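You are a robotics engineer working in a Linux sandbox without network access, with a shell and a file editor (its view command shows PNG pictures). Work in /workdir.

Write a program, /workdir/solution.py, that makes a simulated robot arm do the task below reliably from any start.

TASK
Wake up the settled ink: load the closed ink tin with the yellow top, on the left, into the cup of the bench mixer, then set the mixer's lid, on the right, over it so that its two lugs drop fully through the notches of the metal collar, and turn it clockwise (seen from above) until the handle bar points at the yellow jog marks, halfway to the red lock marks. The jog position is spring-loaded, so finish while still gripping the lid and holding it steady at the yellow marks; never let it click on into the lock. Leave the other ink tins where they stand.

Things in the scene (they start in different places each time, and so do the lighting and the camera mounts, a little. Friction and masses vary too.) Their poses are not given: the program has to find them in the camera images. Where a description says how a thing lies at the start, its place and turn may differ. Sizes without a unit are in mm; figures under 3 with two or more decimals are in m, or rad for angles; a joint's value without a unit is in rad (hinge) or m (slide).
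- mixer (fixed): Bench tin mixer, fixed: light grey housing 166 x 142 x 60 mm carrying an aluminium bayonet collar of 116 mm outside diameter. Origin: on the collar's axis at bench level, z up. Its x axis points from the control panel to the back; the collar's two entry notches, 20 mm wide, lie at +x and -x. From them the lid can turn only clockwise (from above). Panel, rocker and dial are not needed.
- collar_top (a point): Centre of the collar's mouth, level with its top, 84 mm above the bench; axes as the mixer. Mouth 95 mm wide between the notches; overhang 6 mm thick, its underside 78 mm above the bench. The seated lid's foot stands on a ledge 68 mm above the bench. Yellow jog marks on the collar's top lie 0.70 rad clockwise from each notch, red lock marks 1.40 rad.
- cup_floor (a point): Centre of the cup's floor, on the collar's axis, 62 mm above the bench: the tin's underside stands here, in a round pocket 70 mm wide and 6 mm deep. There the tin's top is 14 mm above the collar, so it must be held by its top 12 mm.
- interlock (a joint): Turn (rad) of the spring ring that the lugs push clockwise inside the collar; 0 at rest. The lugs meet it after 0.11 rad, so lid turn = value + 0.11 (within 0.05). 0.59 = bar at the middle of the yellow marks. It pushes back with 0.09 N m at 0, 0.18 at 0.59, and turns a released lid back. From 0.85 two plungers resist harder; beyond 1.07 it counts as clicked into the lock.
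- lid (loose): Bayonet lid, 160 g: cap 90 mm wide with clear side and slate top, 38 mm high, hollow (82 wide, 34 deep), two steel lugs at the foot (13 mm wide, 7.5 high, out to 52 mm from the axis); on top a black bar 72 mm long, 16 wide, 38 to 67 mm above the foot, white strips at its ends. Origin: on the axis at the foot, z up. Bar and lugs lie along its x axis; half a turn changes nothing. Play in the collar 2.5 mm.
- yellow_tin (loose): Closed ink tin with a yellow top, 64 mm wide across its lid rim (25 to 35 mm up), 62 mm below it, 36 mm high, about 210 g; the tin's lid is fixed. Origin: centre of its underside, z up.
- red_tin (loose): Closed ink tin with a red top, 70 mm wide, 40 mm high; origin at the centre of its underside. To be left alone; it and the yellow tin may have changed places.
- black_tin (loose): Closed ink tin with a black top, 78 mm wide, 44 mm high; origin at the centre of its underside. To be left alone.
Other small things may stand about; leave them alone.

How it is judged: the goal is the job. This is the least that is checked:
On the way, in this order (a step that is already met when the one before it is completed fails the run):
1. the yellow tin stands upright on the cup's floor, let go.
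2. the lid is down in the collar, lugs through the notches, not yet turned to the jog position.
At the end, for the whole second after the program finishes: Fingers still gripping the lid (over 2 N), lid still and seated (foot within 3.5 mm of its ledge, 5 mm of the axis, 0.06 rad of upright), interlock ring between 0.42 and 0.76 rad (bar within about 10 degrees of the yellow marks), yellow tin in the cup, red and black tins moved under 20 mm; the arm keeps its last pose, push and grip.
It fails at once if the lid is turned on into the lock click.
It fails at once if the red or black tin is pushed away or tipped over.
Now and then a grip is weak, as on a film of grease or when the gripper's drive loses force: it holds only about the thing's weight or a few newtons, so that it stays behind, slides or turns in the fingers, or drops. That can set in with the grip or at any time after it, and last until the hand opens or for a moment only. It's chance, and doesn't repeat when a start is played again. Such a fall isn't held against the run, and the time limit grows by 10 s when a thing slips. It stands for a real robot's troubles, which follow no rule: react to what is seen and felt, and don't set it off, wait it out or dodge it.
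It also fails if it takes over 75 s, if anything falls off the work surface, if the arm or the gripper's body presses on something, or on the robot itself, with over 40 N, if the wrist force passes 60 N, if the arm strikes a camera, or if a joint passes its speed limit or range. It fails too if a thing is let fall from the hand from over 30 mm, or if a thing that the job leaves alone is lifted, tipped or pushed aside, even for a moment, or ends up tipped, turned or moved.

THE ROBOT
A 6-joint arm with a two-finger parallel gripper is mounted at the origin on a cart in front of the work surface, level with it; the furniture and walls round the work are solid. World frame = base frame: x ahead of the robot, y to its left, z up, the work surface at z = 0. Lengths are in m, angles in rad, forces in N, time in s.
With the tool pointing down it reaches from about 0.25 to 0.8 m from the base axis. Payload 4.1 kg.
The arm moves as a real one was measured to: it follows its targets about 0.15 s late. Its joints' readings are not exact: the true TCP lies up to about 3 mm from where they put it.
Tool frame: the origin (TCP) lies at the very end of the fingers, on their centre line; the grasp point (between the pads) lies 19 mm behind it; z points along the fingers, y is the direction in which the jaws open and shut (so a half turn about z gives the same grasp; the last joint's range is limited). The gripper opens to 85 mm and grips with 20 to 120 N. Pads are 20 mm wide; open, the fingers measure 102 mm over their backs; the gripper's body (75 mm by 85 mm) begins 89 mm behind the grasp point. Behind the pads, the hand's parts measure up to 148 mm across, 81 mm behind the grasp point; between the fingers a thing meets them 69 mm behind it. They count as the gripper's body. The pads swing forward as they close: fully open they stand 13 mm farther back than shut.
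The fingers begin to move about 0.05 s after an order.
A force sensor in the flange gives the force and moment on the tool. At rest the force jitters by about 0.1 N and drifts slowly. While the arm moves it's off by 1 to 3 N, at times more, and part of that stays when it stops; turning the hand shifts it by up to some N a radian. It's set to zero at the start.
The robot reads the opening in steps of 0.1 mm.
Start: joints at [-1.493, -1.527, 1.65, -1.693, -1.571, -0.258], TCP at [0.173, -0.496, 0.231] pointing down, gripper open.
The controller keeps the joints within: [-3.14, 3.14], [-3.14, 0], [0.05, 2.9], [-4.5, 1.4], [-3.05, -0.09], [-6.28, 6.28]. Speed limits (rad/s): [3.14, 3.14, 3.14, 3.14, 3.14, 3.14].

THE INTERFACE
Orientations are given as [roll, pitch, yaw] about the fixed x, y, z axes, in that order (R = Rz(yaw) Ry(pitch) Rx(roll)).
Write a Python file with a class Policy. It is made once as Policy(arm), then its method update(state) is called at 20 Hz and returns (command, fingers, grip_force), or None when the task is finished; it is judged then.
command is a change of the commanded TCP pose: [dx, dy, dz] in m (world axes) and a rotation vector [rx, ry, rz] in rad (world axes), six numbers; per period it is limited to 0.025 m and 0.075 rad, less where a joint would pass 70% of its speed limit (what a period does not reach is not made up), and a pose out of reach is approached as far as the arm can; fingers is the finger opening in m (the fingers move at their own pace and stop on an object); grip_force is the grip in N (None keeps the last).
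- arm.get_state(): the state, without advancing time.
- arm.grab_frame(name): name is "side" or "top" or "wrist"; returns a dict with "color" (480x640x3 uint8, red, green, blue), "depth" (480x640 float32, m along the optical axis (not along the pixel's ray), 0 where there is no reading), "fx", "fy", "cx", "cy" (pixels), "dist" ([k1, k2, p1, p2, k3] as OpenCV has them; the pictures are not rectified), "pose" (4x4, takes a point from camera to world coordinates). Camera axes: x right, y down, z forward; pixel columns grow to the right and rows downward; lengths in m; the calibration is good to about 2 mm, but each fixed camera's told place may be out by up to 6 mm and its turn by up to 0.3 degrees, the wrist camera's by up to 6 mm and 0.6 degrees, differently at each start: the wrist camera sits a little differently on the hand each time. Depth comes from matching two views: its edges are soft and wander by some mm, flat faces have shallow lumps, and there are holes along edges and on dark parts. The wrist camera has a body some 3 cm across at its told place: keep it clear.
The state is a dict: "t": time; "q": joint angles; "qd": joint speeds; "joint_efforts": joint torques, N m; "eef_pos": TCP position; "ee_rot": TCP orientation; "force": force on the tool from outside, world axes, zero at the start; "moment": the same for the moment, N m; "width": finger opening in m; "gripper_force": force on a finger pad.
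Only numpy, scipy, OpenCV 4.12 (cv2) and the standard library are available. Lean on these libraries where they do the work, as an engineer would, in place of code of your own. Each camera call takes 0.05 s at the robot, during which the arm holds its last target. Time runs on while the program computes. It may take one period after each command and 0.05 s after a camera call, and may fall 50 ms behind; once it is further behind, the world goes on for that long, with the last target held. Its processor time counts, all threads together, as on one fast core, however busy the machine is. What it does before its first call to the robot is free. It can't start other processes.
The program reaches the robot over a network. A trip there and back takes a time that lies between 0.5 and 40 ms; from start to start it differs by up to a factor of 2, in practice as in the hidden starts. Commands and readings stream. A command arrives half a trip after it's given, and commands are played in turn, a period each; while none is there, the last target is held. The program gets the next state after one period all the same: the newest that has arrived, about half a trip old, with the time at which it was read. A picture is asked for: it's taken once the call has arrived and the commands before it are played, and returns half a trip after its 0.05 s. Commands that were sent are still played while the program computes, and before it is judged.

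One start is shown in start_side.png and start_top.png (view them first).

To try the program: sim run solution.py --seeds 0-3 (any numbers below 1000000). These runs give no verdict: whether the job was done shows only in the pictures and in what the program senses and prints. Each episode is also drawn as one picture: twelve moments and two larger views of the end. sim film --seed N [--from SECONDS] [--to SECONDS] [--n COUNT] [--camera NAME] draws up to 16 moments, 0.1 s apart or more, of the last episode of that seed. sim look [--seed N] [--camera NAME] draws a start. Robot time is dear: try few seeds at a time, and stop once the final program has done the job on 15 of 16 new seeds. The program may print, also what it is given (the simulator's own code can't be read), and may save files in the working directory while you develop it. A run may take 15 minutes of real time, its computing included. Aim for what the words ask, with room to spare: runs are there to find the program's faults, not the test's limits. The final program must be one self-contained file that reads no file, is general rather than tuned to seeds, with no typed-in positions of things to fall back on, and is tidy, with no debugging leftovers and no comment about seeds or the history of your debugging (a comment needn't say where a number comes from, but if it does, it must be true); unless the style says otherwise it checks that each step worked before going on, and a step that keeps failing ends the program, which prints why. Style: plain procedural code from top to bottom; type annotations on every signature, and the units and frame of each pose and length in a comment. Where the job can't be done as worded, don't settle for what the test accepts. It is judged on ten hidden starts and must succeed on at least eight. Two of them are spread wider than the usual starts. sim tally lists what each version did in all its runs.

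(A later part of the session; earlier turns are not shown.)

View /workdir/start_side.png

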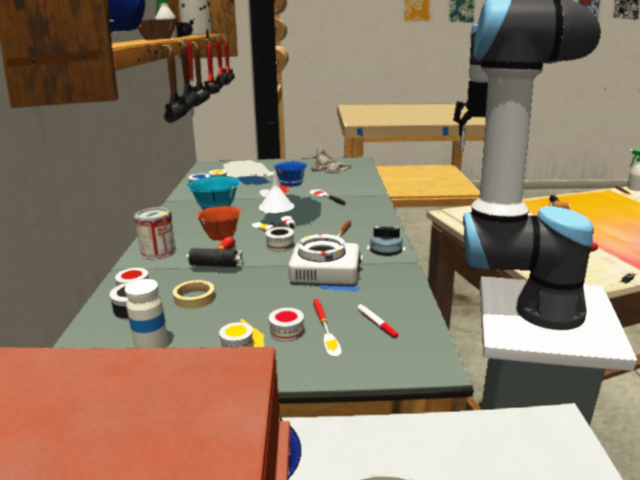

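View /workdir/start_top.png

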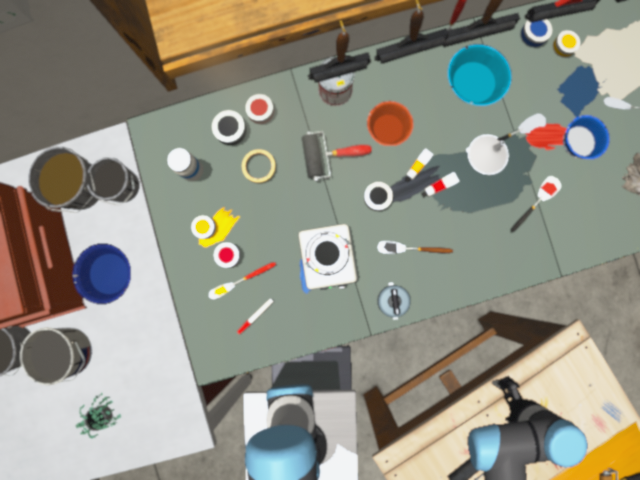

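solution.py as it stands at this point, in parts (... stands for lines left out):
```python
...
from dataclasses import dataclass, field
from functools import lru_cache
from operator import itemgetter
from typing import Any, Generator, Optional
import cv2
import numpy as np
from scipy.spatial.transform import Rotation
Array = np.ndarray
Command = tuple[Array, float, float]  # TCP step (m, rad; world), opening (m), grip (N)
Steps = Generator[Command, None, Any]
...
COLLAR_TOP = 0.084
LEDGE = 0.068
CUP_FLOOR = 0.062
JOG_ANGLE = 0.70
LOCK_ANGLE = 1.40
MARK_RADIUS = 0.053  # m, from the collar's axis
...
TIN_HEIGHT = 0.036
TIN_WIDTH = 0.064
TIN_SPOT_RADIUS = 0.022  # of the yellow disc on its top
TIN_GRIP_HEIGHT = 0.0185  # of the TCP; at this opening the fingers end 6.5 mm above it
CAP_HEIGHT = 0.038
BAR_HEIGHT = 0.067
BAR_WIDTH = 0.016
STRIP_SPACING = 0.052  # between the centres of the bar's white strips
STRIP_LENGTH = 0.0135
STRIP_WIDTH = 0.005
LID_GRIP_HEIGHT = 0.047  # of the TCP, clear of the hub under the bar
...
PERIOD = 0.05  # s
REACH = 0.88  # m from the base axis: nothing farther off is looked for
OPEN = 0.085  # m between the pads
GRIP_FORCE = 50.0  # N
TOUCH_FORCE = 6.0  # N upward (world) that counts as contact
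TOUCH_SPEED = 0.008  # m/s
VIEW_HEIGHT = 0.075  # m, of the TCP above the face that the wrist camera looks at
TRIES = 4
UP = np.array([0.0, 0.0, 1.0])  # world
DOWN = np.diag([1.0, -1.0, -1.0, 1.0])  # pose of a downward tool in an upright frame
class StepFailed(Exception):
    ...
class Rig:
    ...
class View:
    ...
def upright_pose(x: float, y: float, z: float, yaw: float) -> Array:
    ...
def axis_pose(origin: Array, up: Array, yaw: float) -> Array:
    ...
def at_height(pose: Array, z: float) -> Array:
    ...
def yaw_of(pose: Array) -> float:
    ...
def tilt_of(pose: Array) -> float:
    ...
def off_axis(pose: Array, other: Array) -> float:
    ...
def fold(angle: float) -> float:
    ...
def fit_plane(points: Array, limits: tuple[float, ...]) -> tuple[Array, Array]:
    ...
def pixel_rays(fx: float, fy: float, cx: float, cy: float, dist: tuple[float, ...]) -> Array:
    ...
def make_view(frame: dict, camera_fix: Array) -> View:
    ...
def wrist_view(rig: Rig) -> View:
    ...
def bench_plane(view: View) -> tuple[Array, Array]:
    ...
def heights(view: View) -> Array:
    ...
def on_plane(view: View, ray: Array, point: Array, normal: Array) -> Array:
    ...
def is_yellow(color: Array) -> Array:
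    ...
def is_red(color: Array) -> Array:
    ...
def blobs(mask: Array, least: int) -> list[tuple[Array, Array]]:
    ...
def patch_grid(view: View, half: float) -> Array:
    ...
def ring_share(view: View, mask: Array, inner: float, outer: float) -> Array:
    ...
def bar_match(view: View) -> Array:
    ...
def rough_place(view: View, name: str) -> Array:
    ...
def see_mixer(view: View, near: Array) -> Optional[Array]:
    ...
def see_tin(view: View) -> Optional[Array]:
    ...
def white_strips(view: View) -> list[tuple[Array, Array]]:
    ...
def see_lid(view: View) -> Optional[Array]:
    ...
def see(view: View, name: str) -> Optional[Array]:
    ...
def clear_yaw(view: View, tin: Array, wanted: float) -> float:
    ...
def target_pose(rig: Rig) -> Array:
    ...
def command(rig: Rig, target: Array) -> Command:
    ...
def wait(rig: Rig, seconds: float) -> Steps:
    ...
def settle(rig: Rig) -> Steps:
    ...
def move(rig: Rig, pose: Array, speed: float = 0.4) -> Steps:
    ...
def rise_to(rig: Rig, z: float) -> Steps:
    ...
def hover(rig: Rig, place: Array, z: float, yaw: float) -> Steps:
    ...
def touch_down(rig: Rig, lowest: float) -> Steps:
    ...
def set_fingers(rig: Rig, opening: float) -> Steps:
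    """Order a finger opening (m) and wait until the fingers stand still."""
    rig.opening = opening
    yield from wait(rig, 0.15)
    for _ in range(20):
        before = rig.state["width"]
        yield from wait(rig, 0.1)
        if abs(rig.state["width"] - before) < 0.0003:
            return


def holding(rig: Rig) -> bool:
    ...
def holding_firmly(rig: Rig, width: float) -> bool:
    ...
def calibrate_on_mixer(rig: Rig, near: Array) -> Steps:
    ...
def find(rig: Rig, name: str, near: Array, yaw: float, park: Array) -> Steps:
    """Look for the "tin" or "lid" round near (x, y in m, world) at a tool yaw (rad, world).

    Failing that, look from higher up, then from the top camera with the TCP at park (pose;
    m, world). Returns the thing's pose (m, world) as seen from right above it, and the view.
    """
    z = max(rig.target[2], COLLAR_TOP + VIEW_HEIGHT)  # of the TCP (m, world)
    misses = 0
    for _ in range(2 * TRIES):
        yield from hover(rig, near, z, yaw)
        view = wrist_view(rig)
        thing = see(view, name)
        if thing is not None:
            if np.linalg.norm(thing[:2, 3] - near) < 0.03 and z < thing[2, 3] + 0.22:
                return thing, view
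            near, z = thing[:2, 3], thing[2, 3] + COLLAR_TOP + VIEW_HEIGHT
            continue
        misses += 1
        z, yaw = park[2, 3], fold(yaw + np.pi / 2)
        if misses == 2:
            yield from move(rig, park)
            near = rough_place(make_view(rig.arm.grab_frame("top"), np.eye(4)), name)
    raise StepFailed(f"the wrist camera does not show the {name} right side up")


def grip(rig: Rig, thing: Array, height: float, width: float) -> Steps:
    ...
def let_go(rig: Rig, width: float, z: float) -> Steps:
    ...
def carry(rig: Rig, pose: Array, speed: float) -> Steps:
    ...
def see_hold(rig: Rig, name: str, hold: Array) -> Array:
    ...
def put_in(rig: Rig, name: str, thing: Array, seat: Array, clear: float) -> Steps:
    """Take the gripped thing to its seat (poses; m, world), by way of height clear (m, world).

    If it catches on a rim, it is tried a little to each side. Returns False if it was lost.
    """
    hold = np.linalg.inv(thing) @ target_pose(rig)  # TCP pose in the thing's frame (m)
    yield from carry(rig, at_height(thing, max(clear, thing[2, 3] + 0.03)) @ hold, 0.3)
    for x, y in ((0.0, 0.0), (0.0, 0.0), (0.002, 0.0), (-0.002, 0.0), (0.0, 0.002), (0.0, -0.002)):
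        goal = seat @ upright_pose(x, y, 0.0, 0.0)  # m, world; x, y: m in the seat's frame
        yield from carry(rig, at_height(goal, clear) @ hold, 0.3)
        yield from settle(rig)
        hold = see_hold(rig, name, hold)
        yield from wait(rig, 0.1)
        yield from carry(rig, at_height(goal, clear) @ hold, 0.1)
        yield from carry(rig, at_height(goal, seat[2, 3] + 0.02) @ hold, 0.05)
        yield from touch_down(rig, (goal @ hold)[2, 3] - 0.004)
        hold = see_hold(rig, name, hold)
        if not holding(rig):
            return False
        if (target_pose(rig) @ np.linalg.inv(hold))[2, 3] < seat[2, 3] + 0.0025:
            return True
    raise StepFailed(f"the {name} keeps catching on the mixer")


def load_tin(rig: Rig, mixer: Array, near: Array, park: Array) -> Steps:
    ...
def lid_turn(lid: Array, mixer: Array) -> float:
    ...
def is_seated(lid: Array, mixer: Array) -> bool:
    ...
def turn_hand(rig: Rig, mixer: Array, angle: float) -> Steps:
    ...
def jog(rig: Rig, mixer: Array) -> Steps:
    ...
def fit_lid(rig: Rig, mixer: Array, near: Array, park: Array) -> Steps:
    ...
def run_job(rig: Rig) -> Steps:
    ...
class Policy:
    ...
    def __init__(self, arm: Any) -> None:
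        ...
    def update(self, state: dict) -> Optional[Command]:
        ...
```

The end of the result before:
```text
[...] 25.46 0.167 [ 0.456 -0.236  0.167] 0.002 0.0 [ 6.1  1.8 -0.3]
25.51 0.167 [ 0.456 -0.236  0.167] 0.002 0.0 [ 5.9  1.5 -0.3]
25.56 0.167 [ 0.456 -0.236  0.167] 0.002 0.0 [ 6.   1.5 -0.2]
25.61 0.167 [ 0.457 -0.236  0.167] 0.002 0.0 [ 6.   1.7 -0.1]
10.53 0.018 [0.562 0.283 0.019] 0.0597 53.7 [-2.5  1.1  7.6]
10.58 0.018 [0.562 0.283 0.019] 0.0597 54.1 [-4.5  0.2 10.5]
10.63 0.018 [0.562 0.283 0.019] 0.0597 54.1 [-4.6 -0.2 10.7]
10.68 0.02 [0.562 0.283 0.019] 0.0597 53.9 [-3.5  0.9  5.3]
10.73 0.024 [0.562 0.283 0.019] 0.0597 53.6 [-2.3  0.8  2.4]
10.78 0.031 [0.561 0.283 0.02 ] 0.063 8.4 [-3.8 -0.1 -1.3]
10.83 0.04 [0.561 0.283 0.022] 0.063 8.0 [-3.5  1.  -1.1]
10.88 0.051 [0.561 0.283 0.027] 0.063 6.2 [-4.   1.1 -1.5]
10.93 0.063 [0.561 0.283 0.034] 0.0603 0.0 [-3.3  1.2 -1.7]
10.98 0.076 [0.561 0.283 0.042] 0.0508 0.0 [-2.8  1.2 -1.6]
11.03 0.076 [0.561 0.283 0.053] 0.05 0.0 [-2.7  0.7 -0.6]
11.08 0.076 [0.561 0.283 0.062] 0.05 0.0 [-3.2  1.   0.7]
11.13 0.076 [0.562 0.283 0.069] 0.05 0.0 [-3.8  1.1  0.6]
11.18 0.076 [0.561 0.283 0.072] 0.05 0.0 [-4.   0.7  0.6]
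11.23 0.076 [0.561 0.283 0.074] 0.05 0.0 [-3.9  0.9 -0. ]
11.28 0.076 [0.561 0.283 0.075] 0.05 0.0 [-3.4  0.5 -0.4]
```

```bash
cd /workdir; python3 - <<'E'
s=open('solution.py').read()
def rep(a,b):
    global s
    assert a in s,a
    s=s.replace(a,b)
rep('''        yield from hover(rig, near, z, yaw)
        view =''','''        yield from hover(rig, near, z, yaw)
        if rig.state["width"] < OPEN - 0.005:
            yield from set_fingers(rig, OPEN)
        view =''')
rep('''        yield from wait(rig, 0.1)
        yield from carry(''','''        yield from wait(rig, 0.1)
        if not holding(rig):
            return False
        yield from carry(''')
open('solution.py','w').write(s)
E
cat > inj.py <<'E'

_plan={'479855':('tin',.17),'479631':('tin',.09),'465903':('tin',.05),'481153':('tin',.025),'456240':('tin',.010),
'464020':('lid',.11),'453841':('lid',.06),'468852':('lid',.025),'457158':('lid',.002)}
_pi=put_in
def put_in(rig,name,thing,seat,clear):
    _R['cur']=(name,seat); r=yield from _pi(rig,name,thing,seat,clear); _R['cur']=None; return r
_P2=Policy
class Policy(_P2):
    n=0
    def update(s,st):
        c=super().update(st)
        if c is None: return c
        key="%06d"%(abs(_R['fr'][0][2]['pose'][0,3])*1e6%1e6); cur=_R.get('cur')
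        if s.n==0 and cur and cur[0]==_plan[key][0] and np.linalg.norm(s.rig.target[:2]-cur[1][:2,3])<_plan[key][1]:
            s.n=1; print('INJECT',_plan[key],st['t'])
        if 0<s.n<5:
            s.n+=1; return c[0],c[1]+.02,c[2]
        return c
E
cat solution.py tail.py inj.py > dbg2.py; sim run dbg2.py --seeds 0,1,2,3,5,6,9,10,11 > o2.txt; grep -vE "mixer:|touch_down|printed" o2.txt | cut -c1-125
```

```text
seed 0: ran (42.41 s, 0.21 s of it while the program computed)
  peaks (forces smoothed over 0.04 s; joint_speed as a share of its limit): {'wrist_N': 13.76, 'joint_speed': 0.56}
    8.7 see_tin: [ 0.6624  0.2575 -0.    ] yaw -0.000 tilt 0.004 | tcp [0.6663 0.2577 0.159 ] 0.500 w 0.0850 g 0 F [-8.3 -6.7
    10.6 grip: True | tcp [0.6629 0.2577 0.0195] 0.500 w 0.0599 g 56 F [-9.3 -6.4  9.8] Mz 0.10
    11.3 see_tin: [ 0.6623  0.2573 -0.0001] yaw 0.000 tilt 0.003 | tcp [0.6624 0.2575 0.0755] 0.500 w 0.0500 g 0 F [-8.5 -6.4
    11.5 put_in: False | tcp [0.6624 0.2575 0.0756] 0.500 w 0.0500 g 0 F [-8.3 -6.4 -0.8] Mz 0.08
    The grip on the tin did not hold.
    13.0 see_tin: [ 0.6623  0.2568 -0.    ] yaw 0.000 tilt 0.001 | tcp [0.6624 0.2575 0.1729] 0.500 w 0.0850 g 0 F [-7.8 -6.5
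    14.9 grip: True | tcp [0.6628 0.257  0.0195] 0.500 w 0.0599 g 56 F [-9.4 -6.8  9.5] Mz 0.10
    INJECT ('tin', 0.17) 16.4667
    17.3 see_tin: [ 0.651   0.0728 -0.0006] yaw -0.000 tilt 0.008 | tcp [ 0.6085 -0.0132  0.1205] 0.500 w 0.0500 g 0 F [-8.1 
    17.4 put_in: False | tcp [ 0.6084 -0.0134  0.1205] 0.500 w 0.0500 g 0 F [-8.  -6.3 -0.4] Mz 0.10
    The grip on the tin did not hold.
    18.7 see_tin: [ 0.6504  0.0727 -0.0006] yaw -0.000 tilt 0.015 | tcp [ 0.6085 -0.0134  0.1729] 0.500 w 0.0850 g 0 F [-8.1 
    19.8 see_tin: [ 0.6519  0.0729 -0.0001] yaw -0.000 tilt 0.005 | tcp [0.6503 0.0726 0.1584] 0.500 w 0.0850 g 0 F [-8.3 -6.
    21.7 grip: True | tcp [0.6525 0.073  0.0193] 0.500 w 0.0600 g 55 F [-9.6 -5.9 10.1] Mz 0.11
    23.6 see_tin: [ 0.5955 -0.0814  0.1003] yaw -0.000 tilt 0.004 | tcp [ 0.5947 -0.082   0.1203] 0.500 w 0.0599 g 54 F [-7.9
    27.7 see_tin: [ 0.5947 -0.0822  0.0614] yaw -0.000 tilt 0.001 | tcp [ 0.5939 -0.0826  0.0813] 0.500 w 0.0599 g 55 F [-9.1
    27.7 put_in: True | tcp [ 0.5939 -0.0826  0.0813] 0.500 w 0.0599 g 55 F [-9.1 -5.9  0.2] Mz 0.11
    29.1 see_tin: [ 0.5943 -0.0824  0.0616] yaw -0.000 tilt 0.001 | tcp [ 0.5941 -0.0827  0.1729] 0.500 w 0.0850 g 0 F [-7.9 
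    30.5 see_lid: [ 0.451  -0.2596 -0.0003] yaw 0.378 tilt 0.007 | tcp [ 0.4551 -0.2606  0.173 ] -0.326 w 0.0850 g 0 F [-5.3 
    32.8 grip: True | tcp [ 0.4512 -0.2594  0.047 ] 0.378 w 0.0128 g 51 F [-8.8 -5.2  5.1] Mz 0.08
    35.1 see_lid: [ 0.5944 -0.0819  0.1191] yaw -0.325 tilt 0.002 | tcp [ 0.5946 -0.0822  0.1669] -0.326 w 0.0128 g 51 F [-5.
    39.6 see_lid: [ 0.595  -0.0821  0.0676] yaw -0.326 tilt 0.003 | tcp [ 0.5951 -0.0823  0.1153] -0.327 w 0.0128 g 51 F [-5.
    39.6 put_in: True | tcp [ 0.5951 -0.0823  0.1153] -0.327 w 0.0128 g 51 F [-5.3 -1.2  0.1] Mz 0.05
    39.6 see_lid: [ 0.5948 -0.0822  0.0677] yaw -0.326 tilt 0.004 | tcp [ 0.5951 -0.0823  0.1153] -0.327 w 0.0128 g 51 F [-5.
    41.0 see_lid: [ 0.5951 -0.0824  0.0676] yaw -1.023 tilt 0.001 | tcp [ 0.5949 -0.0823  0.1153] -1.027 w 0.0128 g 51 F [-1.
    41.1 jog: True | tcp [ 0.5949 -0.0823  0.1153] -1.028 w 0.0128 g 51 F [-1.9  0.5 -0.1] Mz 0.20
    Done: the tin is in the cup and the lid is held at the jog marks.
    479855
seed 1: ran (33.68 s, 0.23 s of it while the program computed)
  peaks (forces smoothed over 0.04 s; joint_speed as a share of its limit): {'wrist_N': 16.01, 'joint_speed': 0.59}
    8.5 see_tin: [0.62   0.2029 0.0002] yaw 0.000 tilt 0.013 | tcp [0.6158 0.2075 0.159 ] 0.500 w 0.0850 g 0 F [0.1 6.6 0.1] 
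    10.4 grip: True | tcp [0.6206 0.2029 0.0198] 0.500 w 0.0597 g 54 F [-1.9  6.6 11.4] Mz 0.13
    INJECT ('tin', 0.09) 11.8667
    12.7 see_tin: None | tcp [ 0.5089 -0.0304  0.1205] 0.500 w 0.0500 g 0 F [0.5 7.7 0.5] Mz 0.12
    12.8 put_in: False | tcp [ 0.5088 -0.0306  0.1205] 0.500 w 0.0500 g 0 F [0.4 8.  0.4] Mz 0.12
    The grip on the tin did not hold.
    14.1 see_tin: None | tcp [ 0.5088 -0.0306  0.1729] 0.500 w 0.0850 g 0 F [ 0.7  7.3 -0.3] Mz 0.12
    16.3 see_tin: None | tcp [ 0.5088 -0.0306  0.2312] -1.070 w 0.0850 g 0 F [ 0.7  0.5 -0.5] Mz 0.01
    21.3 see_tin: None | tcp [ 0.4364 -0.0157  0.2311] 0.499 w 0.0850 g 0 F [ 0.8  6.7 -0.2] Mz 0.11
    23.5 see_tin: None | tcp [ 0.4365 -0.0155  0.2312] -1.070 w 0.0850 g 0 F [ 0.6  0.2 -0.1] Mz 0.00
    25.7 see_tin: None | tcp [ 0.4365 -0.0155  0.2311] 0.499 w 0.0850 g 0 F [0.4 6.6 0. ] Mz 0.11
    27.9 see_tin: None | tcp [ 0.4365 -0.0155  0.2312] -1.070 w 0.0850 g 0 F [0.6 0.3 0.1] Mz 0.01
    30.1 see_tin: None | tcp [ 0.4365 -0.0155  0.2312] 0.499 w 0.0850 g 0 F [0.2 6.6 0.1] Mz 0.11
    32.3 see_tin: None | tcp [ 0.4365 -0.0155  0.2311] -1.070 w 0.0850 g 0 F [ 0.1 -0.   0.3] Mz -0.00
    Stopped: the wrist camera does not show the tin right side up.
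    479631
seed 2: ran (38.63 s, 0.17 s of it while the program computed)
  peaks (forces smoothed over 0.04 s; joint_speed as a share of its limit): {'wrist_N': 15.14, 'joint_speed': 0.53}
    8.8 see_tin: [0.5791 0.2909 0.    ] yaw 0.000 tilt 0.011 | tcp [0.5842 0.2925 0.159 ] 0.501 w 0.0850 g 0 F [-0.9  1.7 -0.
    10.7 grip: True | tcp [0.5796 0.2911 0.0196] 0.500 w 0.0597 g 54 F [-2.4  1.5 10.7] Mz 0.01
    INJECT ('tin', 0.05) 12.975
    13.7 see_tin: [ 0.6123 -0.0804  0.0785] yaw -0.071 tilt 0.534 | tcp [ 0.6021 -0.1106  0.1205] 0.500 w 0.0500 g 0 F [-0.5 
    13.8 put_in: False | tcp [ 0.6021 -0.1109  0.1205] 0.500 w 0.0500 g 0 F [-0.6  2.8 -0.3] Mz 0.01
    The grip on the tin did not hold.
    15.1 see_tin: [ 0.6117 -0.0806  0.0781] yaw -0.068 tilt 0.535 | tcp [ 0.6022 -0.1109  0.1729] 0.500 w 0.0850 g 0 F [-0.9 
    16.1 see_tin: [ 0.6118 -0.0804  0.0786] yaw -0.074 tilt 0.552 | tcp [ 0.6117 -0.0806  0.237 ] 0.500 w 0.0850 g 0 F [-1.4 
    18.2 grip: True | tcp [ 0.6092 -0.0903  0.095 ] 0.899 w 0.0600 g 52 F [-8.4 -2.7 11.7] Mz 0.73
    20.4 see_tin: [ 0.6021 -0.1134  0.0998] yaw 0.000 tilt 0.013 | tcp [ 0.6021 -0.113   0.1202] 1.000 w 0.0597 g 54 F [-2.1 
    23.9 see_tin: [ 0.6009 -0.1123  0.0641] yaw 0.001 tilt 0.049 | tcp [ 0.6024 -0.1131  0.0866] 1.000 w 0.0592 g 59 F [-4.5 
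    23.9 put_in: True | tcp [ 0.6024 -0.1131  0.0866] 1.000 w 0.0592 g 59 F [-4.5  2.8  2.4] Mz 0.01
    25.3 see_tin: [ 0.6009 -0.113   0.0621] yaw 0.000 tilt 0.009 | tcp [ 0.6025 -0.1131  0.1728] 1.000 w 0.0850 g 0 F [-1.7  
    27.2 see_lid: [ 0.4316 -0.2036 -0.0003] yaw 0.160 tilt 0.007 | tcp [ 0.4363 -0.2048  0.173 ] -0.280 w 0.0850 g 0 F [ 0.4 
    29.2 grip: True | tcp [ 0.4319 -0.2034  0.047 ] 0.160 w 0.0128 g 51 F [-1.   2.2  5.6] Mz -0.00
    31.4 see_lid: [ 0.603  -0.1131  0.1201] yaw -0.283 tilt 0.003 | tcp [ 0.6021 -0.113   0.1668] -0.280 w 0.0128 g 50 F [-0.
    35.8 see_lid: [ 0.6023 -0.113   0.0688] yaw -0.277 tilt 0.002 | tcp [ 0.6016 -0.1129  0.1155] -0.278 w 0.0128 g 51 F [0.6
    35.8 put_in: True | tcp [ 0.6016 -0.1129  0.1155] -0.278 w 0.0128 g 51 F [0.6 1.2 1. ] Mz 0.01
    35.8 see_lid: [ 0.6024 -0.113   0.0688] yaw -0.276 tilt 0.000 | tcp [ 0.6016 -0.1129  0.1155] -0.278 w 0.0128 g 51 F [0.6
    37.2 see_lid: [ 0.6025 -0.1129  0.0688] yaw -0.981 tilt 0.004 | tcp [ 0.6019 -0.1123  0.1155] -0.981 w 0.0128 g 51 F [0.7
    37.3 jog: True | tcp [ 0.6019 -0.1123  0.1155] -0.981 w 0.0128 g 51 F [0.8 1.  0.5] Mz 0.19
    Done: the tin is in the cup and the lid is held at the jog marks.
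    465903
seed 3: ran (38.7 s, 0.18 s of it while the program computed)
  peaks (forces smoothed over 0.04 s; joint_speed as a share of its limit): {'wrist_N': 15.72, 'joint_speed': 0.59}
    8.5 see_tin: [0.5417 0.3258 0.0003] yaw -0.000 tilt 0.008 | tcp [0.5417 0.3189 0.159 ] 0.501 w 0.0850 g 0 F [-2.4 -1.  -0
    10.4 grip: True | tcp [0.5423 0.326  0.0198] 0.500 w 0.0596 g 54 F [-3.4 -1.1  9.9] Mz 0.02
    INJECT ('tin', 0.025) 12.7167
    13.4 see_tin: [ 0.4657 -0.0152  0.0784] yaw -0.061 tilt 0.564 | tcp [ 0.4577 -0.0472  0.1205] 0.500 w 0.0500 g 0 F [-2.1 
    13.5 put_in: False | tcp [ 0.4577 -0.0473  0.1205] 0.500 w 0.0500 g 0 F [-1.9  0.1 -0.7] Mz -0.00
    The grip on the tin did not hold.
    14.8 see_tin: [ 0.4654 -0.0152  0.0785] yaw -0.063 tilt 0.570 | tcp [ 0.4577 -0.0474  0.1729] 0.500 w 0.0850 g 0 F [-2.7 
    15.8 see_tin: [ 0.4647 -0.0163  0.0778] yaw -0.053 tilt 0.545 | tcp [ 0.4654 -0.0153  0.2373] 0.500 w 0.0850 g 0 F [-1.6 
    18.1 grip: True | tcp [ 0.4632 -0.0262  0.0941] 1.275 w 0.0601 g 51 F [-6.7 -7.  12.3] Mz 0.39
    19.6 see_tin: [ 0.4582 -0.0468  0.0999] yaw -0.000 tilt 0.018 | tcp [ 0.4575 -0.0472  0.1203] 1.300 w 0.0597 g 54 F [-1.9
    23.7 see_tin: [ 0.4583 -0.0473  0.0627] yaw 0.000 tilt 0.018 | tcp [ 0.4577 -0.0475  0.0831] 1.300 w 0.0597 g 54 F [-3.6 
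    23.7 put_in: True | tcp [ 0.4577 -0.0475  0.0831] 1.300 w 0.0597 g 54 F [-3.6  0.6  2.2] Mz -0.04
    25.0 see_tin: [ 0.4578 -0.0477  0.062 ] yaw 0.000 tilt 0.005 | tcp [ 0.4578 -0.0477  0.1728] 1.300 w 0.0850 g 0 F [-2.  -
    26.8 see_lid: [ 0.4731 -0.2587  0.0001] yaw 0.983 tilt 0.004 | tcp [ 0.4723 -0.2672  0.173 ] 0.068 w 0.0850 g 0 F [-1.7  
    29.2 grip: True | tcp [ 0.4731 -0.2587  0.0474] 0.983 w 0.0127 g 51 F [-2.6 -0.   4.1] Mz 0.01
    31.5 see_lid: [ 0.4577 -0.0473  0.1199] yaw 0.067 tilt 0.005 | tcp [ 0.4576 -0.0474  0.1668] 0.068 w 0.0127 g 51 F [-1.5 
    35.9 see_lid: [ 0.4575 -0.0475  0.0684] yaw 0.070 tilt 0.006 | tcp [ 0.4574 -0.0474  0.1153] 0.068 w 0.0127 g 51 F [-0.9 
    35.9 put_in: True | tcp [ 0.4574 -0.0474  0.1153] 0.068 w 0.0127 g 51 F [-0.9 -0.3  0.2] Mz 0.01
    35.9 see_lid: [ 0.4574 -0.0474  0.0685] yaw 0.070 tilt 0.007 | tcp [ 0.4574 -0.0474  0.1153] 0.068 w 0.0127 g 51 F [-0.9 
    37.3 see_lid: [ 0.4576 -0.0472  0.0685] yaw -0.631 tilt 0.004 | tcp [ 0.4574 -0.0471  0.1154] -0.634 w 0.0127 g 51 F [-0.
    37.4 jog: True | tcp [ 0.4574 -0.0471  0.1154] -0.635 w 0.0127 g 51 F [0.1 1.  0.1] Mz 0.20
    Done: the tin is in the cup and the lid is held at the jog marks.
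    481153
seed 5: ran (30.16 s, 0.18 s of it while the program computed)
  peaks (forces smoothed over 0.04 s; joint_speed as a share of its limit): {'wrist_N': 12.95, 'joint_speed': 0.53}
    9.1 see_tin: [0.6561 0.2743 0.    ] yaw 0.000 tilt 0.016 | tcp [0.6566 0.2711 0.159 ] 0.500 w 0.0850 g 0 F [-1.5 -4.4 -0.
    10.9 grip: True | tcp [0.6567 0.2745 0.0196] 0.500 w 0.0596 g 55 F [-2.1 -4.   9.3] Mz 0.17
    INJECT ('tin', 0.01) 12.425
    12.9 see_tin: [0.6333 0.0805 0.0614] yaw 0.000 tilt 0.007 | tcp [0.6334 0.0778 0.1205] 0.500 w 0.0500 g 0 F [-1.1 -3.4  0
    13.1 put_in: False | tcp [0.6333 0.0776 0.1205] 0.500 w 0.0500 g 0 F [-0.9 -3.4  0.2] Mz 0.15
    The grip on the tin did not hold.
    14.4 see_tin: [0.6333 0.0804 0.0615] yaw 0.000 tilt 0.011 | tcp [0.6334 0.0776 0.1729] 0.500 w 0.0850 g 0 F [-1.1 -3.8 -0
    16.7 see_lid: [ 0.4265 -0.3801 -0.0005] yaw 0.722 tilt 0.004 | tcp [ 0.4244 -0.3815  0.173 ] -0.145 w 0.0850 g 0 F [-1.4 
    19.1 grip: True | tcp [ 0.4267 -0.3801  0.0468] 0.722 w 0.0128 g 51 F [-0.9 -4.3  4.1] Mz 0.20
    22.8 see_lid: [0.6335 0.0774 0.1193] yaw -0.150 tilt 0.002 | tcp [0.6332 0.0775 0.1668] -0.145 w 0.0128 g 51 F [-1.5 -2.7
    27.3 see_lid: [0.6331 0.0774 0.0676] yaw -0.145 tilt 0.003 | tcp [0.633  0.0777 0.1148] -0.140 w 0.0128 g 51 F [-1.7 -2.3
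    27.3 put_in: True | tcp [0.633  0.0777 0.1148] -0.140 w 0.0128 g 51 F [-1.7 -2.3 -1.2] Mz 0.11
    27.3 see_lid: [0.6331 0.0774 0.0677] yaw -0.146 tilt 0.003 | tcp [0.633  0.0777 0.1148] -0.140 w 0.0128 g 51 F [-1.7 -2.3
    28.7 see_lid: [0.6332 0.0776 0.0677] yaw -0.840 tilt 0.002 | tcp [0.6331 0.0779 0.115 ] -0.839 w 0.0128 g 51 F [-1.  -0. 
    28.9 jog: True | tcp [0.6331 0.0779 0.115 ] -0.839 w 0.0128 g 51 F [-0.5  0.  -0.9] Mz 0.21
    Done: the tin is in the cup and the lid is held at the jog marks.
    456240
seed 6: ran (38.23 s, 0.24 s of it while the program computed)
  peaks (forces smoothed over 0.04 s; joint_speed as a share of its limit): {'wrist_N': 12.78, 'joint_speed': 0.58}
    8.9 see_tin: [ 0.6295  0.3096 -0.    ] yaw -0.000 tilt 0.001 | tcp [0.6298 0.3059 0.159 ] 0.500 w 0.0850 g 0 F [-5.7 -3.4
    10.8 grip: True | tcp [0.6301 0.3098 0.0195] 0.500 w 0.0599 g 55 F [-6.6 -3.3  9.6] Mz -0.17
    14.2 see_tin: [ 0.6108 -0.1437  0.1009] yaw 0.000 tilt 0.007 | tcp [ 0.61   -0.1439  0.1203] 0.500 w 0.0599 g 54 F [-5.3 
    18.2 see_tin: [ 0.6102 -0.1444  0.0621] yaw 0.000 tilt 0.007 | tcp [ 0.6095 -0.1445  0.0814] 0.500 w 0.0599 g 54 F [-6.4 
    18.2 put_in: True | tcp [ 0.6095 -0.1445  0.0814] 0.500 w 0.0599 g 54 F [-6.4 -1.7  1. ] Mz -0.18
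    19.6 see_tin: [ 0.6096 -0.1447  0.0619] yaw -0.000 tilt 0.006 | tcp [ 0.6096 -0.1447  0.1729] 0.500 w 0.0850 g 0 F [-5.3 
    21.0 see_lid: [ 0.4349 -0.2842 -0.0004] yaw 0.973 tilt 0.008 | tcp [ 0.4334 -0.289   0.173 ] -0.076 w 0.0850 g 0 F [-4.3 
    23.6 grip: True | tcp [ 0.4351 -0.284   0.0469] 0.973 w 0.0128 g 51 F [-5.8 -4.1  5.2] Mz -0.25
    INJECT ('lid', 0.11) 24.8917
    25.8 see_lid: None | tcp [ 0.5983 -0.1535  0.167 ] -0.006 w 0.0020 g 0 F [-4.7 -1.1  0.3] Mz -0.11
    26.0 put_in: False | tcp [ 0.5984 -0.1534  0.167 ] -0.006 w 0.0020 g 0 F [-4.7 -1.  -0. ] Mz -0.11
    The grip on the lid did not hold.
    27.5 see_lid: None | tcp [ 0.5984 -0.1534  0.21  ] -0.076 w 0.0850 g 0 F [-4.4 -0.6 -0.3] Mz -0.10
    29.7 see_lid: None | tcp [ 0.5984 -0.1534  0.2311] 1.494 w 0.0850 g 0 F [-4.3 -6.1 -0.4] Mz -0.27
    Stopped: the arm does not reach its target.
    464020
seed 9: ran (38.78 s, 0.23 s of it while the program computed)
  peaks (forces smoothed over 0.04 s; joint_speed as a share of its limit): {'wrist_N': 16.85, 'joint_speed': 0.6}
    8.8 see_tin: [ 0.5466  0.254  -0.0003] yaw -0.000 tilt 0.004 | tcp [0.5538 0.2565 0.159 ] 0.500 w 0.0850 g 0 F [-2.4  3. 
    10.8 grip: True | tcp [0.5472 0.2542 0.0192] 0.500 w 0.0599 g 53 F [-5.   3.  12.4] Mz -0.03
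    14.2 see_tin: [ 0.6395 -0.058   0.1006] yaw 0.000 tilt 0.006 | tcp [ 0.6389 -0.0581  0.1202] 0.500 w 0.0597 g 54 F [-2.8 
    18.2 see_tin: [ 0.6391 -0.0584  0.062 ] yaw 0.000 tilt 0.005 | tcp [ 0.6386 -0.0584  0.0816] 0.500 w 0.0597 g 55 F [-4.3 
    18.2 put_in: True | tcp [ 0.6386 -0.0584  0.0816] 0.500 w 0.0597 g 55 F [-4.3  3.6  1. ] Mz -0.03
    19.6 see_tin: [ 0.6385 -0.0587  0.0618] yaw 0.000 tilt 0.002 | tcp [ 0.6388 -0.0585  0.1729] 0.500 w 0.0850 g 0 F [-2.5  
    21.0 see_lid: [ 0.4406 -0.1891 -0.0004] yaw -1.115 tilt 0.004 | tcp [ 0.4454 -0.1872  0.173 ] 0.203 w 0.0850 g 0 F [-1.3 
    23.9 grip: True | tcp [ 0.4409 -0.189   0.0469] -1.115 w 0.0128 g 51 F [-0.7  1.3  5.4] Mz 0.01
    INJECT ('lid', 0.06) 25.55
    26.4 see_lid: None | tcp [ 0.6341 -0.0614  0.167 ] 0.169 w 0.0020 g 0 F [-1.8  2.7 -0.3] Mz -0.03
    26.5 put_in: False | tcp [ 0.6342 -0.0614  0.167 ] 0.170 w 0.0020 g 0 F [-2.   2.8 -0.1] Mz -0.04
    The grip on the lid did not hold.
    28.0 see_lid: None | tcp [ 0.6342 -0.0614  0.21  ] 0.202 w 0.0850 g 0 F [-1.8  2.9 -1. ] Mz -0.03
    30.2 see_lid: [ 0.5921 -0.0884  0.0802] yaw -0.378 tilt 0.513 | tcp [ 0.6342 -0.0614  0.2311] -1.368 w 0.0850 g 0 F [-0.1
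    31.0 see_lid: None | tcp [ 0.5923 -0.0882  0.2392] -1.368 w 0.0850 g 0 F [ 0.2  0.1 -0.6] Mz -0.00
    Stopped: the arm does not reach its target.
    453841
seed 10: ran (45.69 s, 0.23 s of it while the program computed)
  peaks (forces smoothed over 0.04 s; joint_speed as a share of its limit): {'wrist_N': 17.55, 'joint_speed': 0.6}
    8.3 see_tin: [ 0.5651  0.1454 -0.0004] yaw -0.000 tilt 0.004 | tcp [0.5631 0.1472 0.159 ] 0.500 w 0.0850 g 0 F [ 1.9 -2.8
    10.3 grip: True | tcp [0.5657 0.1454 0.0191] 0.500 w 0.0597 g 52 F [-1.3 -2.2 13.4] Mz 0.08
    13.0 see_tin: [ 0.587  -0.1799  0.1001] yaw -0.000 tilt 0.004 | tcp [ 0.5865 -0.1801  0.1203] 0.500 w 0.0596 g 54 F [ 1.8
    17.2 see_tin: [ 0.5867 -0.1803  0.0612] yaw -0.000 tilt 0.002 | tcp [ 0.5864 -0.1804  0.0814] 0.500 w 0.0596 g 54 F [ 1.2
    17.2 put_in: True | tcp [ 0.5864 -0.1804  0.0814] 0.500 w 0.0596 g 54 F [ 1.2 -1.6  0.4] Mz 0.07
    18.6 see_tin: [ 0.5864 -0.1806  0.0614] yaw -0.000 tilt 0.005 | tcp [ 0.5865 -0.1806  0.1729] 0.500 w 0.0850 g 0 F [ 1.6 
    20.1 see_lid: [ 0.4298 -0.399  -0.0003] yaw 0.571 tilt 0.002 | tcp [ 0.4307 -0.397   0.173 ] -0.234 w 0.0850 g 0 F [ 0.4 
    22.4 grip: True | tcp [ 0.4299 -0.3993  0.047 ] 0.571 w 0.0128 g 51 F [ 1.3 -2.2  3.9] Mz 0.07
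    23.2 see_lid: None | tcp [ 0.4298 -0.3991  0.1201] 0.571 w 0.0020 g 0 F [ 1.9 -2.6 -0.4] Mz 0.09
    23.4 put_in: False | tcp [ 0.4298 -0.3991  0.1202] 0.571 w 0.0020 g 0 F [ 1.7 -2.6 -0.7] Mz 0.08
    The grip on the lid did not hold.
    25.8 see_lid: [ 0.4293 -0.3993 -0.0002] yaw 0.573 tilt 0.005 | tcp [ 0.4298 -0.3991  0.21  ] -0.234 w 0.0850 g 0 F [ 0.6 
    28.1 grip: True | tcp [ 0.4294 -0.3993  0.0471] 0.573 w 0.0128 g 51 F [ 1.5 -2.2  3.7] Mz 0.08
    INJECT ('lid', 0.025) 29.9583
    30.6 see_lid: None | tcp [ 0.5866 -0.1803  0.167 ] -0.234 w 0.0020 g 0 F [ 0.1 -2.4 -0.1] Mz 0.07
    30.8 put_in: False | tcp [ 0.5866 -0.1803  0.167 ] -0.234 w 0.0020 g 0 F [ 0.2 -2.4  0.2] Mz 0.06
    The grip on the lid did not hold.
    32.3 see_lid: None | tcp [ 0.5866 -0.1802  0.21  ] -0.234 w 0.0850 g 0 F [ 0.6 -1.9 -0.6] Mz 0.07
    34.5 see_lid: None | tcp [ 0.5866 -0.1803  0.2311] 1.336 w 0.0850 g 0 F [ 3.2 -2.5 -0.2] Mz 0.05
    41.5 see_lid: None | tcp [ 0.8242 -0.1502  0.2293] -0.235 w 0.0850 g 0 F [ 0.  -2.4  0.1] Mz 0.06
    Stopped: the arm does not reach its target.
    468852
seed 11: ran (30.18 s, 0.17 s of it while the program computed)
  peaks (forces smoothed over 0.04 s; joint_speed as a share of its limit): {'wrist_N': 20.4, 'joint_speed': 0.65}
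    8.3 see_tin: [ 0.5089  0.2586 -0.    ] yaw 0.000 tilt 0.009 | tcp [0.5023 0.2564 0.159 ] 0.500 w 0.0850 g 0 F [2.6 1.1 0.
    10.3 grip: True | tcp [0.5096 0.2588 0.0195] 0.500 w 0.0599 g 52 F [ 0.3  0.6 13.8] Mz 0.01
    13.0 see_tin: [ 0.47   -0.0675  0.1004] yaw -0.000 tilt 0.007 | tcp [ 0.4697 -0.0675  0.1203] 0.500 w 0.0596 g 54 F [ 2.2
    17.2 see_tin: [ 0.4698 -0.0679  0.0616] yaw 0.000 tilt 0.002 | tcp [ 0.4694 -0.068   0.0815] 0.500 w 0.0596 g 54 F [0.1 1
    17.2 put_in: True | tcp [ 0.4694 -0.068   0.0815] 0.500 w 0.0596 g 54 F [0.1 1.9 2. ] Mz 0.03
    18.6 see_tin: [ 0.4695 -0.0685  0.0617] yaw 0.000 tilt 0.008 | tcp [ 0.4695 -0.068   0.1728] 0.500 w 0.0850 g 0 F [ 2.   
    20.0 see_lid: [ 0.408  -0.2123 -0.0002] yaw -0.168 tilt 0.008 | tcp [ 0.4001 -0.2161  0.173 ] -0.321 w 0.0850 g 0 F [ 1.8
    22.0 grip: True | tcp [ 0.4081 -0.2121  0.0471] -0.168 w 0.0128 g 51 F [1.  1.3 5.5] Mz 0.01
    INJECT ('lid', 0.002) 23.4417
    23.9 see_lid: None | tcp [ 0.4698 -0.0678  0.167 ] -0.322 w 0.0020 g 0 F [1.3 0.1 0.2] Mz -0.01
    24.1 put_in: False | tcp [ 0.4698 -0.0677  0.167 ] -0.322 w 0.0020 g 0 F [ 1.3 -0.2  0.1] Mz -0.00
    The grip on the lid did not hold.
    25.6 see_lid: [ 0.4702 -0.0674  0.0677] yaw -0.311 tilt 0.004 | tcp [ 0.4698 -0.0677  0.21  ] -0.322 w 0.0850 g 0 F [ 1.5
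    27.4 grip: True | tcp [ 0.4704 -0.0673  0.115 ] -0.311 w 0.0128 g 51 F [1.4 0.6 5. ] Mz -0.00
    27.4 see_lid: [ 0.4703 -0.0673  0.0676] yaw -0.310 tilt 0.004 | tcp [ 0.4704 -0.0673  0.115 ] -0.311 w 0.0128 g 51 F [1.4
    28.8 see_lid: [ 0.4703 -0.0677  0.0676] yaw -1.005 tilt 0.003 | tcp [ 0.4704 -0.0677  0.115 ] -1.023 w 0.0126 g 55 F [-2.
    28.9 jog: True | tcp [ 0.4704 -0.0677  0.1149] -1.023 w 0.0126 g 55 F [-2.2 -0.6  5.1] Mz 0.25
    Done: the tin is in the cup and the lid is held at the jog marks.
    457158
seed 0 drawn, picture: /workdir/pics/film_44_0.png
seed 1 drawn, picture: /workdir/pics/film_44_1.png
seed 2 drawn, picture: /workdir/pics/film_44_2.png
seed 3 drawn, picture: /workdir/pics/film_44_3.png
seed 5 drawn, picture: /workdir/pics/film_44_5.png
seed 6 drawn, picture: /workdir/pics/film_44_6.png
seed 9 drawn, picture: /workdir/pics/film_44_9.png
seed 10 drawn, picture: /workdir/pics/film_44_10.png
seed 11 drawn, picture: /workdir/pics/film_44_11.png
9 run
```

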